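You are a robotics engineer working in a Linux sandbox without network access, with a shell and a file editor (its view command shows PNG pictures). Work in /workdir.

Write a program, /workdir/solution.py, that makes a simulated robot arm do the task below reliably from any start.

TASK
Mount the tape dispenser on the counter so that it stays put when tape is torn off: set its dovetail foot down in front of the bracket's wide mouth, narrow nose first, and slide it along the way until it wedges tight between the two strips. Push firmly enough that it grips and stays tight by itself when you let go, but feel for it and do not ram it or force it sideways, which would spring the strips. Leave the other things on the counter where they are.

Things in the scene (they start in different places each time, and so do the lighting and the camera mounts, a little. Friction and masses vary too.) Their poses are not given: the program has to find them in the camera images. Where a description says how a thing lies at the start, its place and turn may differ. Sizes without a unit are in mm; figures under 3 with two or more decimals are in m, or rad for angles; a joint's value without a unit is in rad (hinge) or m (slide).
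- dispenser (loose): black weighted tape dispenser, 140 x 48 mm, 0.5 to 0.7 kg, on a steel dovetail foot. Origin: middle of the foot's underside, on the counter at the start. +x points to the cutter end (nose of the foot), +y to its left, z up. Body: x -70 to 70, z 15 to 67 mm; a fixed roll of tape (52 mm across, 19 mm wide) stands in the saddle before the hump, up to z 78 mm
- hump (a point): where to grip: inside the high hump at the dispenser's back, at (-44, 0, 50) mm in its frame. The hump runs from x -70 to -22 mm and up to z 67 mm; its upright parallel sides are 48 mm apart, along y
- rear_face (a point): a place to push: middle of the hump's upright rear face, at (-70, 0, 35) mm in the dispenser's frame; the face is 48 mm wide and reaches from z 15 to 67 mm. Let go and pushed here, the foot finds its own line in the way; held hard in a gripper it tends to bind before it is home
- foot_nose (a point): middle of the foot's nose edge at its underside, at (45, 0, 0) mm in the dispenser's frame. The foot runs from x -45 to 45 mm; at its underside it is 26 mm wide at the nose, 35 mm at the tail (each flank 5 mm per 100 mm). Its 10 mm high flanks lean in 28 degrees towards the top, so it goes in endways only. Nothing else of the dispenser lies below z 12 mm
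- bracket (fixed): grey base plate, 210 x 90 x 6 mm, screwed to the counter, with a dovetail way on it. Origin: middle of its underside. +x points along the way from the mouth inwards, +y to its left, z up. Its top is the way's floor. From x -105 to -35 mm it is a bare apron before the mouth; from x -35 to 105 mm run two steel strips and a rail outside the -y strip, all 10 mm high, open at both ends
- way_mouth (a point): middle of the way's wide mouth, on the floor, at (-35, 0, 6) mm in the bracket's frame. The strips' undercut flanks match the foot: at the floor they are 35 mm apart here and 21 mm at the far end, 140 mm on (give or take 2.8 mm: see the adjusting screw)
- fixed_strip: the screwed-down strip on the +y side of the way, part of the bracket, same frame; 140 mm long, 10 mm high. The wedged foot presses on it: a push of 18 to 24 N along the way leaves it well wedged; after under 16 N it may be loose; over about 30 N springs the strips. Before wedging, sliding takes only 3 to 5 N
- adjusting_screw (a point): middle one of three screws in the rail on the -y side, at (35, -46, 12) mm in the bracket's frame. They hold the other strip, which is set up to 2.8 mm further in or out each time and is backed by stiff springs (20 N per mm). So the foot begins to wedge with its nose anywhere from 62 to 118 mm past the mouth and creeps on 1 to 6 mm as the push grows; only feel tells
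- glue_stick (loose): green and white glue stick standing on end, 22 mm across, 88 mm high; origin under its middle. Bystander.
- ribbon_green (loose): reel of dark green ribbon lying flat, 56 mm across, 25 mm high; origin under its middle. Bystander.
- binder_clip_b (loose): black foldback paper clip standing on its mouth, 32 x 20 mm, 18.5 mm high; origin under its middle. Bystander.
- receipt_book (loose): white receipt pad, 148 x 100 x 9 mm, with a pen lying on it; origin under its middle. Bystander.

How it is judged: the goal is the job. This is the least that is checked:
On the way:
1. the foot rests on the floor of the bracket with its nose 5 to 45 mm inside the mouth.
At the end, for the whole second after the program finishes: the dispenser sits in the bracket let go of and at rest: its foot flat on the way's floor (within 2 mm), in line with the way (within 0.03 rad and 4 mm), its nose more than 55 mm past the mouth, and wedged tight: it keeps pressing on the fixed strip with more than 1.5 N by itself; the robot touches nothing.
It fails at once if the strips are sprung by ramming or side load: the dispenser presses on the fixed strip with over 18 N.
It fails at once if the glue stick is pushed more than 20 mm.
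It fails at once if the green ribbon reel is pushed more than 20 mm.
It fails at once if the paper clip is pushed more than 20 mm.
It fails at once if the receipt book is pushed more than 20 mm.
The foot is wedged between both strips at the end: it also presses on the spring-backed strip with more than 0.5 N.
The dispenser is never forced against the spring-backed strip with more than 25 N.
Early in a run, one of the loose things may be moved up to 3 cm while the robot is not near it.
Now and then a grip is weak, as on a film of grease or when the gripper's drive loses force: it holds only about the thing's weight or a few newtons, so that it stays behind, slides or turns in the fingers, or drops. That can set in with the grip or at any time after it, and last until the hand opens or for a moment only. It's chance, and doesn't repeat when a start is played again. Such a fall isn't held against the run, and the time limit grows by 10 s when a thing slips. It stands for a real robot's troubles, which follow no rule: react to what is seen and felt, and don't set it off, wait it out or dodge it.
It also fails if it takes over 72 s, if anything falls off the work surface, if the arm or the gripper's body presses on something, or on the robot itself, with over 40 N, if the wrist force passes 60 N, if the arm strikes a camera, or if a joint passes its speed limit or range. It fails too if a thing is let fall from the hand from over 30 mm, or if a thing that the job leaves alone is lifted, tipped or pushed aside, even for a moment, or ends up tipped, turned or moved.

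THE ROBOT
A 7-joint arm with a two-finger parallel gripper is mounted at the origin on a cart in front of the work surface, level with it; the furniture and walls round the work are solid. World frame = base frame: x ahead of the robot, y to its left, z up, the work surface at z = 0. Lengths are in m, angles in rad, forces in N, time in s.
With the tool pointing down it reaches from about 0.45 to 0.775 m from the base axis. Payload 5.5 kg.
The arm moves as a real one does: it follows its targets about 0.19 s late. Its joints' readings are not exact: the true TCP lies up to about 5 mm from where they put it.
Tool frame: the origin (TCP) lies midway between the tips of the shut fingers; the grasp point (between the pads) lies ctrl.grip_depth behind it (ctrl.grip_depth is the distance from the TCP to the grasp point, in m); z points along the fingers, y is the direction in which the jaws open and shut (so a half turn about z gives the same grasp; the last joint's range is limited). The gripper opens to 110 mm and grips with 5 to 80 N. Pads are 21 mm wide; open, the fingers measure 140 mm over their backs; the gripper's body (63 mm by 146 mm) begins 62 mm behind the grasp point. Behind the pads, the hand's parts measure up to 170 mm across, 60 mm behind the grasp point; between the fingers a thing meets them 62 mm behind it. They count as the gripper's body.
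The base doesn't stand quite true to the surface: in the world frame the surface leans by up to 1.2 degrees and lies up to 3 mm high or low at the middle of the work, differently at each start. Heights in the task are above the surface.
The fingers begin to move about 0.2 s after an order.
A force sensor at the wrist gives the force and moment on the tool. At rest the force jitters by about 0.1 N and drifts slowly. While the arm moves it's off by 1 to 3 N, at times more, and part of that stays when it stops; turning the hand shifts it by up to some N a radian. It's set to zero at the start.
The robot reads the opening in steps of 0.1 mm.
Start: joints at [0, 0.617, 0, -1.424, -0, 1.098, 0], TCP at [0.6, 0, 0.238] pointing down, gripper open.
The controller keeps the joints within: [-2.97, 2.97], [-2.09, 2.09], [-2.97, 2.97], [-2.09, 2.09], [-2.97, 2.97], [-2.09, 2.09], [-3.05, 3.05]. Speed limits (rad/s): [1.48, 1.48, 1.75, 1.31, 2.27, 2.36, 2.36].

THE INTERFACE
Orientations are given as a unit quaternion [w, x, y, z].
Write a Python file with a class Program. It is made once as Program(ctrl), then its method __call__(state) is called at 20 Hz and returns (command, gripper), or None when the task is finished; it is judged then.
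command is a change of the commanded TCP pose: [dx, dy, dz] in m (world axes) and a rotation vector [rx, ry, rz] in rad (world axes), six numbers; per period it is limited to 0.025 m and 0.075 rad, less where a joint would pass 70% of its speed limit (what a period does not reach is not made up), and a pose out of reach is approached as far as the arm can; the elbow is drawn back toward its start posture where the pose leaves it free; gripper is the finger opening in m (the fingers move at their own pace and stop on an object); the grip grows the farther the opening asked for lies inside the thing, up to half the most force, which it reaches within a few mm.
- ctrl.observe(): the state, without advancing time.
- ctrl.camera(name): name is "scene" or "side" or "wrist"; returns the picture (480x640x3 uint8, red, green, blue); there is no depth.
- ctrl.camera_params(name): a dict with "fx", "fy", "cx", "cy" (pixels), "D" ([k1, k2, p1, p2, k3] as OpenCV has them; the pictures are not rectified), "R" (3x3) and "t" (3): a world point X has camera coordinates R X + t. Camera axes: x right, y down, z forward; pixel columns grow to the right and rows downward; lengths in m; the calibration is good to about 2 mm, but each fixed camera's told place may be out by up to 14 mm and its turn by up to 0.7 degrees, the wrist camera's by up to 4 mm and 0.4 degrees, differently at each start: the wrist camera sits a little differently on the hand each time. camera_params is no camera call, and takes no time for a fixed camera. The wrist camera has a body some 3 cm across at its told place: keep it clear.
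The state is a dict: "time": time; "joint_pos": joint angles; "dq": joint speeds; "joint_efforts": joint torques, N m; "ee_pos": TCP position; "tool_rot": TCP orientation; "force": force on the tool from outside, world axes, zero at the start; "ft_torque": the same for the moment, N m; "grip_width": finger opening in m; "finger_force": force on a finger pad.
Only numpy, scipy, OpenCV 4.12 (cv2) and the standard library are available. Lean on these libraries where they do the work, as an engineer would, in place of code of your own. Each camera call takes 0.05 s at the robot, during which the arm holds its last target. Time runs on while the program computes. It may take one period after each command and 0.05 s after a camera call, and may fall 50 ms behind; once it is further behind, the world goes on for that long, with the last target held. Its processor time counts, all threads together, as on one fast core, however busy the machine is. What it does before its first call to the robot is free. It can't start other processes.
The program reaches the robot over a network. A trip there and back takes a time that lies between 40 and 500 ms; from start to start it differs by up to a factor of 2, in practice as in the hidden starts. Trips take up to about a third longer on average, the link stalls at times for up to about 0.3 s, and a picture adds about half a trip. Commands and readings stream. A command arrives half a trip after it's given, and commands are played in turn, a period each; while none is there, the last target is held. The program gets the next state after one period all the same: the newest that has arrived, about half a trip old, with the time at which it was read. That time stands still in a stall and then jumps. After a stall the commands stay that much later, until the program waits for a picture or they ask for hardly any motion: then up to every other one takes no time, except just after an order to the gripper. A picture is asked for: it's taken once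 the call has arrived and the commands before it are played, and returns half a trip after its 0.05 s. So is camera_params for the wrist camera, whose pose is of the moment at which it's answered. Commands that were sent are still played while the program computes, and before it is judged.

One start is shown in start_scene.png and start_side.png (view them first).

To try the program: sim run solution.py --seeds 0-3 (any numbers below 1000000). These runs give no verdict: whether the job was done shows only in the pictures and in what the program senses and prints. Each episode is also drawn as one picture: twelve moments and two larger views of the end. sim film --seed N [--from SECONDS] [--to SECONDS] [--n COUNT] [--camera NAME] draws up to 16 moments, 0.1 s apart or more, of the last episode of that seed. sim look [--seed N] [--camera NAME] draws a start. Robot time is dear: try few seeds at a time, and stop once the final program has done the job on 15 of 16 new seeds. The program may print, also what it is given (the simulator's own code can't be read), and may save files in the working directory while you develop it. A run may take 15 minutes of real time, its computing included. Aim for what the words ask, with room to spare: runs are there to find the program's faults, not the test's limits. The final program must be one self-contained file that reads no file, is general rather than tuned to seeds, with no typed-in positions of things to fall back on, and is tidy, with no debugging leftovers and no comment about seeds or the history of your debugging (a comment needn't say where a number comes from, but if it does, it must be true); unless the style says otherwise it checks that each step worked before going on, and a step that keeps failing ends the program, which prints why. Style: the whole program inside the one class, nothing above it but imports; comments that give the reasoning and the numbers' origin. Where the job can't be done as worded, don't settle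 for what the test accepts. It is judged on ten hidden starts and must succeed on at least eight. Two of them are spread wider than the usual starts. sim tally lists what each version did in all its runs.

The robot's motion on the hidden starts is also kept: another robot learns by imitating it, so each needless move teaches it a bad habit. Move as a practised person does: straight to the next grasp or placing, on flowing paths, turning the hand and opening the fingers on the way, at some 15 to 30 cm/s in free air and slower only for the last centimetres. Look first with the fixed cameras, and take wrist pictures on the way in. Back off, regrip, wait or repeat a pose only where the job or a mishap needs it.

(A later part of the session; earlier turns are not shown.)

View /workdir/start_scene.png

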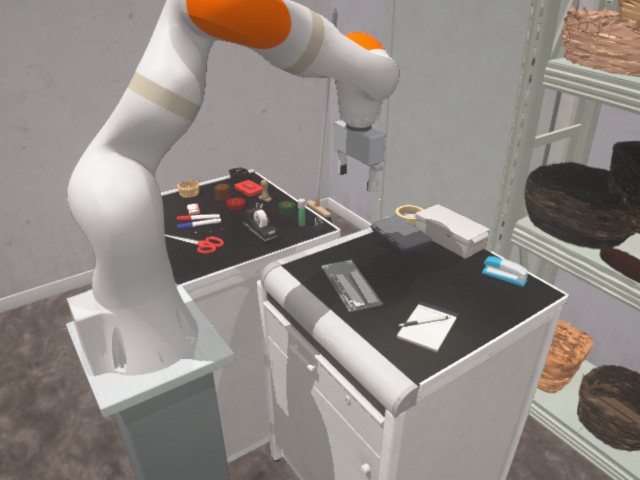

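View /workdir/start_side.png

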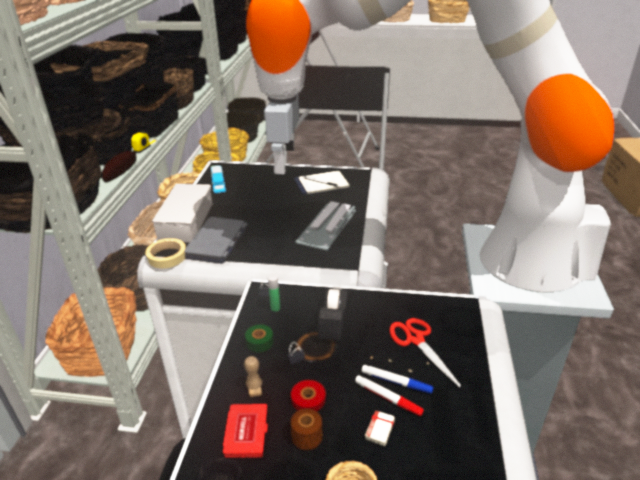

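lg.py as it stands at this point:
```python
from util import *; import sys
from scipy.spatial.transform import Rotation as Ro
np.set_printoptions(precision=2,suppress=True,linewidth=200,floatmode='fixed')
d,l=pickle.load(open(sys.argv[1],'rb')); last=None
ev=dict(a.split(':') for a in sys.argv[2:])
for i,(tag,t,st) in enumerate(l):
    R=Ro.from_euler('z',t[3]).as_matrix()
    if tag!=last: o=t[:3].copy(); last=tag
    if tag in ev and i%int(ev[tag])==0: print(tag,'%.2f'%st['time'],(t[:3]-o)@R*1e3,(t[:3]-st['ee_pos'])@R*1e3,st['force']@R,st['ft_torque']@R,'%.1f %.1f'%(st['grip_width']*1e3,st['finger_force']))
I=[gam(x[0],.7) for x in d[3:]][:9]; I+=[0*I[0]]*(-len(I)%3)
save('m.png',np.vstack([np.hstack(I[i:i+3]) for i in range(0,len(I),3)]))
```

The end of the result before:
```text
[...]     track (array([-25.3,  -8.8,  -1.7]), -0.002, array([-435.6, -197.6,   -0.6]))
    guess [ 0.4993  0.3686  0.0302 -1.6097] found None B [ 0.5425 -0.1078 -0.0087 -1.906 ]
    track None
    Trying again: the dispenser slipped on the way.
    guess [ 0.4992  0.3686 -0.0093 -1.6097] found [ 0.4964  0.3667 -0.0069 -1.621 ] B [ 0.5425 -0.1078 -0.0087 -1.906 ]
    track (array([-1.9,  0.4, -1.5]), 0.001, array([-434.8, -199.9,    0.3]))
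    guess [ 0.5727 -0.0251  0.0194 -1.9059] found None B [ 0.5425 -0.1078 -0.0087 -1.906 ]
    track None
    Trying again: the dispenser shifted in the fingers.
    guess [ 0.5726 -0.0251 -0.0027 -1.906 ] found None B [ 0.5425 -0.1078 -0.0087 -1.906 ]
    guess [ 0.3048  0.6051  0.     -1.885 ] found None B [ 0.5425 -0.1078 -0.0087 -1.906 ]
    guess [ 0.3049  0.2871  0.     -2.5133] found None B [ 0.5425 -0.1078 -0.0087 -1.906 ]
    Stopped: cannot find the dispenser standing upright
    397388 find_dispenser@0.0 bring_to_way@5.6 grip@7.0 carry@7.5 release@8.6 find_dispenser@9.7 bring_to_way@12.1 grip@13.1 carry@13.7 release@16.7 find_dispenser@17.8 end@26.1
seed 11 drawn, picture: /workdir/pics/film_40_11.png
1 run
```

```bash
cd /workdir; python3 lg.py data/r427373.pkl grip:1 carry:1 release:2 | head -32; echo; python3 lg.py data/r417530.pkl carry:1 | tail -36; cp m.png m2.png; echo; python3 lg.py data/r397388.pkl grip:3 carry:2 release:3
```

View /workdir/m.png

View /workdir/pics/film_38_7.png

```text
grip 6.64 [0.00 0.00 0.00] [ -0.00  -0.05 -16.48] [-1.96  2.83 -0.78] [-0.04 -0.03  0.09] 66.0 0.0
grip 6.67 [0.00 0.00 0.00] [  0.03   0.02 -13.93] [-1.07  2.54 -0.64] [-0.04 -0.03  0.09] 66.0 0.0
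grip 6.73 [0.00 0.00 0.00] [-0.02 -0.01 -9.94] [-1.46  2.29 -0.36] [-0.04 -0.04  0.09] 66.0 0.0
grip 6.78 [0.00 0.00 0.00] [-0.05  0.01 -6.88] [-1.29  2.19 -0.24] [-0.03 -0.03  0.09] 66.0 0.0
grip 6.84 [0.00 0.00 0.00] [-0.07  0.06 -4.06] [-1.57  2.11 -0.44] [-0.04 -0.04  0.09] 66.0 0.0
grip 6.89 [0.00 0.00 0.00] [-0.07  0.07 -2.45] [-1.58  2.24 -0.42] [-0.04 -0.04  0.10] 66.0 0.0
grip 6.94 [0.00 0.00 0.00] [-0.08  0.05 -1.45] [-1.46  2.34 -0.10] [-0.04 -0.04  0.09] 66.0 0.0
grip 6.94 [0.00 0.00 0.00] [-0.08  0.05 -1.45] [-1.46  2.34 -0.10] [-0.04 -0.04  0.09] 66.0 0.0
grip 7.03 [0.00 0.00 0.00] [-0.04  0.02 -0.64] [-1.61  2.29 -0.14] [-0.04 -0.04  0.10] 66.0 0.0
grip 7.08 [0.00 0.00 0.00] [-0.08  0.04 -0.35] [-1.55  2.43 -0.21] [-0.04 -0.03  0.10] 64.4 0.0
carry 7.14 [0.00 0.00 0.00] [0.02 0.27 0.73] [-3.40 10.50 -4.94] [1.35 0.16 0.35] 47.6 40.1
carry 7.24 [-0.00 -0.00  2.44] [0.04 0.07 3.24] [-1.83  1.00  2.66] [-0.29  0.03  0.13] 47.6 39.6
carry 7.33 [-0.00 -0.00  5.40] [0.08 0.05 6.15] [-1.73  0.92  3.23] [-0.33  0.01  0.12] 47.6 39.6
carry 7.37 [-0.00  0.00  5.40] [0.03 0.19 6.25] [-1.81  0.92  1.42] [-0.45  0.01  0.03] 47.3 19.9
carry 7.40 [-0.00  0.00  5.40] [0.02 0.13 6.23] [-1.94  0.77  1.43] [-0.45  0.04  0.04] 47.3 16.8
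carry 7.42 [-0.00  0.00  5.40] [0.06 0.13 6.20] [-1.80  0.67  1.40] [-0.46  0.04  0.05] 47.3 16.3
carry 7.52 [-0.00  0.00  5.40] [-0.04  0.20  6.24] [-1.74  0.80 -1.00] [-0.40  0.03  0.03] 47.3 16.0
carry 7.58 [-0.00  0.00  5.40] [-0.05  0.19  5.89] [-1.54  0.91 -1.89] [-0.33 -0.03  0.04] 47.3 16.0
carry 7.62 [-0.00  0.00  5.40] [-0.11  0.19  5.04] [-1.47  1.33 -1.74] [-0.28 -0.04  0.05] 47.3 16.0
carry 7.67 [-0.00  0.00  5.40] [-0.08  0.20  3.63] [-1.23  1.58 -1.04] [-0.33 -0.04  0.06] 47.3 16.0
release 7.72 [0.00 0.00 0.00] [-0.06  0.18  2.54] [-1.18  1.02 -0.72] [-0.40 -0.04  0.07] 47.3 16.0
release 8.20 [0.00 0.00 0.00] [-0.03  0.20  0.09] [-1.53  0.95 -1.24] [-0.37 -0.03  0.09] 47.3 16.0
release 8.30 [0.00 0.00 0.00] [-0.12  0.14  0.06] [-0.93  1.32 -1.16] [-0.30 -0.16  0.09] 47.3 16.0
grip 12.17 [0.00 0.00 0.00] [ -0.01   0.01 -17.90] [-1.11  2.66 -0.06] [-0.04 -0.04  0.09] 66.0 0.0
grip 12.19 [0.00 0.00 0.00] [ -0.04   0.03 -15.82] [-1.03  2.94 -0.33] [-0.04 -0.03  0.09] 66.0 0.0
grip 12.28 [0.00 0.00 0.00] [-0.05  0.04 -9.89] [-0.76  2.48 -0.32] [-0.04 -0.03  0.10] 66.0 0.0
grip 12.33 [0.00 0.00 0.00] [-0.04 -0.02 -6.43] [-1.35  2.60 -0.48] [-0.04 -0.03  0.09] 66.0 0.0
grip 12.38 [0.00 0.00 0.00] [-0.06  0.07 -4.41] [-1.78  2.28 -0.23] [-0.04 -0.05  0.10] 66.0 0.0
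grip 12.43 [0.00 0.00 0.00] [-0.00  0.10 -2.49] [-1.22  2.23 -0.01] [-0.04 -0.04  0.09] 66.0 0.0
grip 12.48 [0.00 0.00 0.00] [-0.02  0.08 -1.48] [-1.56  2.20 -0.37] [-0.04 -0.04  0.09] 66.0 0.0
grip 12.53 [0.00 0.00 0.00] [-0.00  0.04 -0.90] [-1.41  2.25 -0.21] [-0.04 -0.04  0.09] 66.0 0.0
grip 12.57 [0.00 0.00 0.00] [-0.02  0.03 -0.57] [-1.57  2.12  0.02] [-0.04 -0.04  0.09] 66.0 0.0

carry 7.99 [176.72 -16.34  39.07] [106.72  -4.83  -1.66] [ 2.83 -0.89 -4.16] [0.01 0.17 0.04] 47.2 40.0
carry 8.03 [188.14 -10.53  38.82] [107.64   2.28  -1.75] [ 3.19 -0.91 -5.54] [-0.00  0.15  0.03] 47.2 40.0
carry 8.06 [198.45  -3.20  38.57] [111.47  10.12  -1.92] [ 2.51 -1.89 -4.95] [-0.01  0.13  0.04] 47.2 40.0
carry 8.14 [207.76   5.70  38.32] [98.57 21.37 -1.82] [ 2.17 -2.18 -5.51] [-0.07  0.11  0.04] 47.2 40.0
carry 8.18 [216.10  16.27  38.08] [95.50 32.21 -1.87] [ 2.68 -2.06 -6.60] [-0.11  0.10  0.03] 47.2 40.0
carry 8.23 [223.46  28.67  37.83] [89.14 44.06 -1.91] [ 3.21 -0.72 -6.06] [-0.13  0.07  0.03] 47.2 40.0
carry 8.28 [229.48  42.29  37.59] [81.69 56.05 -1.89] [ 4.65 -1.56 -5.93] [-0.14  0.03  0.03] 47.2 40.0
carry 8.33 [234.25  56.41  37.36] [73.56 67.13 -1.90] [ 3.63 -1.94 -7.18] [-0.15  0.00  0.03] 47.2 40.0
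carry 8.39 [238.75  70.62  37.14] [64.15 76.28 -1.87] [ 4.61 -2.97 -4.89] [-0.13 -0.30  0.03] 47.4 3.7
carry 8.43 [243.11  84.87  36.91] [59.27 85.33 -1.92] [ 4.73 -2.51 -2.91] [-0.02 -0.31  0.06] 47.4 2.3
carry 8.49 [243.38  85.76  36.91] [48.03 78.69 -1.68] [-11.06  -8.55  15.89] [-1.64  2.78 -0.12] 47.6 14.9
carry 8.54 [244.18  88.44  36.91] [41.02 73.13 -1.87] [-20.39 -16.11  35.77] [-3.43  4.61 -0.48] 47.9 34.9
carry 8.59 [245.50  92.90  36.88] [34.19 67.90 -1.59] [ 1.56 -4.89  3.24] [-1.03  0.20 -0.13] 48.0 28.4
carry 8.64 [247.25  98.87  36.80] [28.70 62.93 -1.26] [-22.95 -20.56  33.96] [-4.82  4.79 -0.69] 48.3 41.0
carry 8.68 [249.03 105.03  36.68] [26.63 60.84 -1.26] [ 2.78 -5.03 -0.50] [-0.85  0.09 -0.09] 48.6 39.6
carry 8.74 [250.78 111.19  36.50] [20.45 50.41 -0.90] [ 4.03 -0.59 -0.93] [-0.51 -0.06 -0.09] 48.6 39.6
carry 8.79 [252.51 117.36  36.26] [17.89 46.07 -1.00] [ 4.08 -1.29  0.89] [-0.59 -0.00 -0.11] 48.6 39.7
carry 8.83 [254.21 123.53  35.94] [16.97 45.55 -1.23] [ 2.77 -2.04  1.39] [-0.77  0.03 -0.12] 48.6 39.7
carry 8.89 [255.89 129.70  35.54] [15.94 44.52 -1.45] [ 2.47 -3.60  0.78] [-0.97  0.06 -0.13] 48.6 39.7
carry 8.94 [257.53 135.88  35.03] [15.72 44.93 -1.88] [ 2.40 -4.89  1.41] [-1.03  0.06 -0.13] 48.6 39.7
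carry 8.99 [259.15 142.04  34.39] [15.64 45.36 -2.38] [ 1.35 -4.55  1.32] [-1.06  0.06 -0.13] 48.6 39.7
carry 9.03 [260.74 148.20  33.58] [15.88 46.43 -3.15] [ 1.92 -4.76  1.35] [-1.07  0.06 -0.14] 48.6 39.7
carry 9.09 [262.30 154.32  32.55] [15.46 45.65 -4.01] [ 1.89 -4.62  1.30] [-1.11  0.06 -0.15] 48.6 39.8
carry 9.14 [263.82 160.38  31.21] [15.33 45.66 -5.14] [ 1.84 -3.98  2.09] [-1.18  0.08 -0.16] 48.6 39.8
carry 9.18 [265.27 166.31  29.37] [15.44 46.38 -6.79] [ 1.45 -4.74  2.48] [-1.24  0.09 -0.17] 48.6 39.8
carry 9.24 [266.57 171.66  26.76] [15.15 45.45 -9.02] [ -9.00 -21.66  13.13] [-5.55  2.25 -1.26] 49.1 41.6
carry 9.29 [267.32 174.81  23.78] [ 14.53  43.33 -11.47] [ -7.91 -22.53  10.82] [-5.88  2.08 -1.25] 49.6 42.0
carry 9.33 [267.55 175.77  21.36] [ 13.30  39.68 -13.34] [ -9.10 -21.82  11.10] [-5.95  2.40 -1.32] 50.2 43.0
carry 9.39 [267.56 175.84  20.50] [ 11.53  33.18 -13.51] [-17.00 -24.05  20.59] [-6.36  3.96 -1.49] 51.2 46.3
carry 9.43 [267.56 175.84  20.50] [ 10.39  28.32 -12.97] [-16.83 -22.45  21.60] [-6.11  3.91 -1.50] 52.0 47.7
carry 9.49 [267.56 175.84  20.50] [  8.44  21.65 -11.76] [-17.81 -20.71  29.10] [-6.00  4.21 -1.41] 52.9 49.5
carry 9.54 [267.56 175.84  20.50] [  6.98  15.82 -10.61] [-11.53  -3.79  21.51] [-1.90  2.37 -0.49] 52.7 42.7
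carry 9.59 [267.56 175.84  20.50] [ 5.16 10.14 -8.92] [-15.92  -5.89  36.58] [-2.79  3.95 -0.80] 51.2 48.7
carry 9.64 [267.56 175.84  20.50] [ 4.22  5.88 -7.17] [-21.41  -3.56  43.68] [-1.72  4.59 -0.61] 49.8 38.4
carry 9.69 [267.56 175.84  20.50] [ 2.36  3.22 -4.68] [ 4.57  1.90 -1.64] [ 0.37 -0.12  0.07] 48.3 0.7
carry 9.73 [267.56 175.84  20.50] [ 1.12  2.31 -2.85] [ 4.81 -0.53 -1.20] [-0.00 -0.15  0.04] 47.7 0.0

grip 7.09 [0.00 0.00 0.00] [-0.07 -0.02 -6.81] [-2.05 -1.86 -0.09] [ 0.01 -0.01  0.01] 66.0 0.0
grip 7.25 [0.00 0.00 0.00] [-0.14 -0.04 -1.46] [-2.35 -1.58 -0.04] [ 0.01 -0.01  0.01] 66.0 0.0
grip 7.39 [0.00 0.00 0.00] [-0.08 -0.03 -0.30] [-2.24 -1.68  0.17] [ 0.01 -0.00  0.00] 62.9 0.0
carry 7.50 [0.00 0.00 0.00] [ 0.02 -0.10  0.74] [-2.43 -1.27  2.12] [ 0.03  0.00 -0.05] 47.4 39.7
carry 7.67 [0.00 0.00 5.44] [ 0.04 -0.18  6.19] [-2.15 -1.41  1.88] [ 0.21  0.02 -0.01] 47.3 25.9
carry 7.76 [-0.00  0.00 11.38] [ 0.00 -0.15 12.15] [-2.06 -1.10  2.14] [ 0.18 -0.01 -0.02] 47.3 22.6
carry 7.88 [-0.00  0.00 17.32] [-0.06 -0.03 17.88] [-2.10 -1.01 -2.43] [0.21 0.02 0.02] 47.3 22.6
carry 7.94 [-0.00  0.00 25.13] [-0.15 -0.04 24.50] [-2.33 -1.00 -2.70] [ 0.30 -0.01  0.04] 47.3 22.6
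carry 8.06 [-0.00  0.00 35.62] [-0.07 -0.01 30.89] [-1.73 -0.93 -2.37] [ 0.21 -0.02  0.06] 47.3 22.6
carry 8.17 [ 0.28  0.07 38.65] [ 0.23  0.03 28.52] [-1.96 -0.99 -2.19] [ 0.10 -0.02  0.07] 47.3 22.6
carry 8.28 [-0.00  0.00 38.65] [-0.06  0.04 22.13] [-1.16 -1.45 -2.38] [-0.01 -0.03  0.04] 47.2 22.6
carry 8.38 [-0.00  0.00 38.65] [-0.10  0.05 14.08] [-1.33 -3.01 -1.97] [-0.15 -0.05 -0.03] 46.7 22.6
carry 8.47 [-0.00  0.00 38.65] [-0.05  0.01  6.59] [-2.10 -4.63  6.91] [-0.77 -0.03  0.02] 43.8 22.7
release 9.53 [0.00 0.00 0.00] [ 0.01 -0.05 -0.03] [-1.93 -1.82 -0.10] [ 0.01 -0.02  0.02] 29.9 0.0
release 9.68 [0.00 0.00 0.00] [-0.01  0.01  0.01] [-2.03 -1.80  0.01] [ 0.01 -0.01  0.01] 29.9 0.0
grip 13.27 [0.00 0.00 0.00] [-0.06 -0.04 -7.39] [-1.93 -1.93  0.10] [ 0.01 -0.01  0.01] 66.0 0.0
grip 13.42 [0.00 0.00 0.00] [-0.06  0.01 -1.77] [-2.26 -1.52 -0.38] [ 0.01 -0.01  0.01] 66.0 0.0
grip 13.56 [0.00 0.00 0.00] [-0.03 -0.04 -0.42] [-2.05 -1.73  0.31] [ 0.01 -0.01  0.01] 66.0 0.0
carry 13.77 [-0.00  0.00  2.47] [ 0.03 -0.10  3.23] [-2.48 -1.54  1.35] [ 0.01  0.01 -0.04] 47.6 39.7
carry 13.85 [-0.00  0.00  8.41] [ 0.03 -0.07  9.20] [-2.39 -1.54  1.56] [-0.01 -0.00 -0.05] 47.6 39.7
carry 13.97 [-0.00  0.00 14.36] [ 0.07 -0.07 15.13] [-2.32 -1.58  1.95] [-0.02 -0.01 -0.05] 47.6 39.7
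carry 14.07 [-0.00  0.00 20.50] [-0.00 -0.05 21.09] [-1.94 -0.91 -3.98] [ 0.19 -0.04  0.06] 47.6 39.7
carry 14.15 [-0.00  0.00 31.06] [-0.18  0.10 30.42] [-1.91 -1.93 -7.05] [-0.00  0.18  0.01] 47.4 39.8
carry 14.28 [ 0.57  0.15 38.66] [ 0.41  0.31 32.86] [-2.24 -1.66 -6.48] [0.02 0.17 0.01] 47.4 39.8
carry 14.36 [ 6.64  1.82 41.92] [ 6.49  1.88 31.60] [-2.48 -2.06 -6.53] [0.02 0.17 0.01] 47.4 39.8
carry 14.47 [19.95  5.68 42.09] [19.83  5.80 24.55] [-2.17 -1.84 -6.65] [0.01 0.16 0.01] 47.4 39.8
carry 14.57 [39.72 11.95 42.07] [39.62 12.01 16.14] [-1.65 -1.63 -5.12] [0.01 0.18 0.01] 47.4 39.8
carry 14.68 [65.01 20.91 42.05] [64.20 20.68  8.30] [-3.24 -2.56 -4.56] [-0.02  0.25  0.01] 47.4 39.8
carry 14.78 [90.82 31.19 42.03] [85.81 29.47  3.38] [-4.33 -2.34 -5.04] [-0.04  0.33  0.01] 47.4 39.8
carry 14.88 [116.25  42.49  42.00] [101.31  37.06   1.26] [-4.86 -3.22 -5.25] [-0.06  0.34  0.01] 47.4 39.8
carry 14.97 [141.27  54.79  41.98] [110.48  42.69   0.49] [-3.73 -1.49 -5.33] [-0.06  0.32  0.01] 47.4 39.8
carry 15.07 [165.83  68.09  41.96] [114.07  46.44   0.22] [-2.72 -2.56 -5.54] [-0.03  0.24  0.01] 47.4 39.8
carry 15.11 [189.92  82.36  41.93] [130.82  56.26   0.16] [-2.61 -1.82 -5.64] [-0.02  0.22  0.01] 47.4 39.8
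carry 15.11 [213.50  97.60  41.91] [154.92  70.35   0.14] [-2.57 -1.88 -5.64] [-0.02  0.22  0.01] 47.4 39.8
carry 15.38 [236.55 113.80  41.89] [113.70  53.96   0.07] [ 0.32 -1.36 -5.97] [ 0.15 -0.11  0.02] 47.4 39.8
carry 15.47 [259.03 130.93  41.86] [120.82  60.58   0.03] [-2.24 -2.81 -6.26] [-0.05  0.25  0.02] 47.4 39.8
carry 15.57 [280.93 148.98  41.84] [125.97  66.37   0.02] [-3.32 -3.46 -6.08] [-0.07  0.27  0.01] 47.4 39.8
carry 15.67 [302.21 167.93  41.82] [127.10  70.09   0.04] [-3.11 -2.63 -5.14] [-0.02  0.20  0.02] 47.4 39.8
carry 15.77 [321.00 185.94  41.79] [124.53  71.49   0.03] [-1.19 -2.08 -5.24] [-0.01  0.19  0.02] 47.4 39.8
carry 15.86 [334.37 199.54  41.54] [117.88  69.64  -0.21] [-1.29 -2.29 -5.06] [-0.00  0.19  0.01] 47.4 39.8
carry 15.97 [342.14 207.77  37.59] [101.08  60.61  -4.18] [-2.23  0.19 -4.01] [ 0.08 -0.03 -0.03] 47.6 3.1
carry 16.06 [344.55 210.37  33.88] [82.35 49.40 -7.94] [-4.47 -2.37 -1.17] [-0.15  0.32 -0.01] 47.6 1.6
carry 16.18 [345.29 211.17  29.34] [ 56.06  33.43 -12.50] [-2.47 -1.31  1.12] [ 0.04 -0.01  0.01] 37.5 0.1
carry 16.27 [345.33 211.22  26.77] [ 35.16  20.81 -14.99] [-0.97 -1.28  0.31] [-0.03 -0.03  0.01] 31.0 0.2
carry 16.34 [345.33 211.22  26.77] [ 23.73  13.91 -14.57] [-0.70 -0.46  1.13] [ 0.07 -0.10  0.01] 30.2 0.0
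carry 16.48 [345.33 211.22  26.77] [  8.50   4.84 -10.79] [-0.20 -2.42 -0.05] [ 0.06 -0.10  0.02] 30.1 0.0
carry 16.57 [345.33 211.22  26.77] [ 3.37  1.88 -7.46] [-1.26 -1.74  0.26] [ 0.04 -0.05  0.01] 29.9 0.0
carry 16.68 [345.33 211.22  26.77] [ 1.14  0.62 -3.72] [-1.85 -2.63  0.15] [ 0.02 -0.02  0.02] 29.9 0.0
release 16.73 [0.00 0.00 0.00] [ 0.68  0.41 -2.32] [-1.90 -2.70 -0.05] [ 0.02 -0.02  0.02] 29.9 0.0
release 17.68 [0.00 0.00 0.00] [ 0.02 -0.04 -0.03] [-2.11 -2.30  0.09] [ 0.01 -0.01  0.02] 29.9 0.0
```

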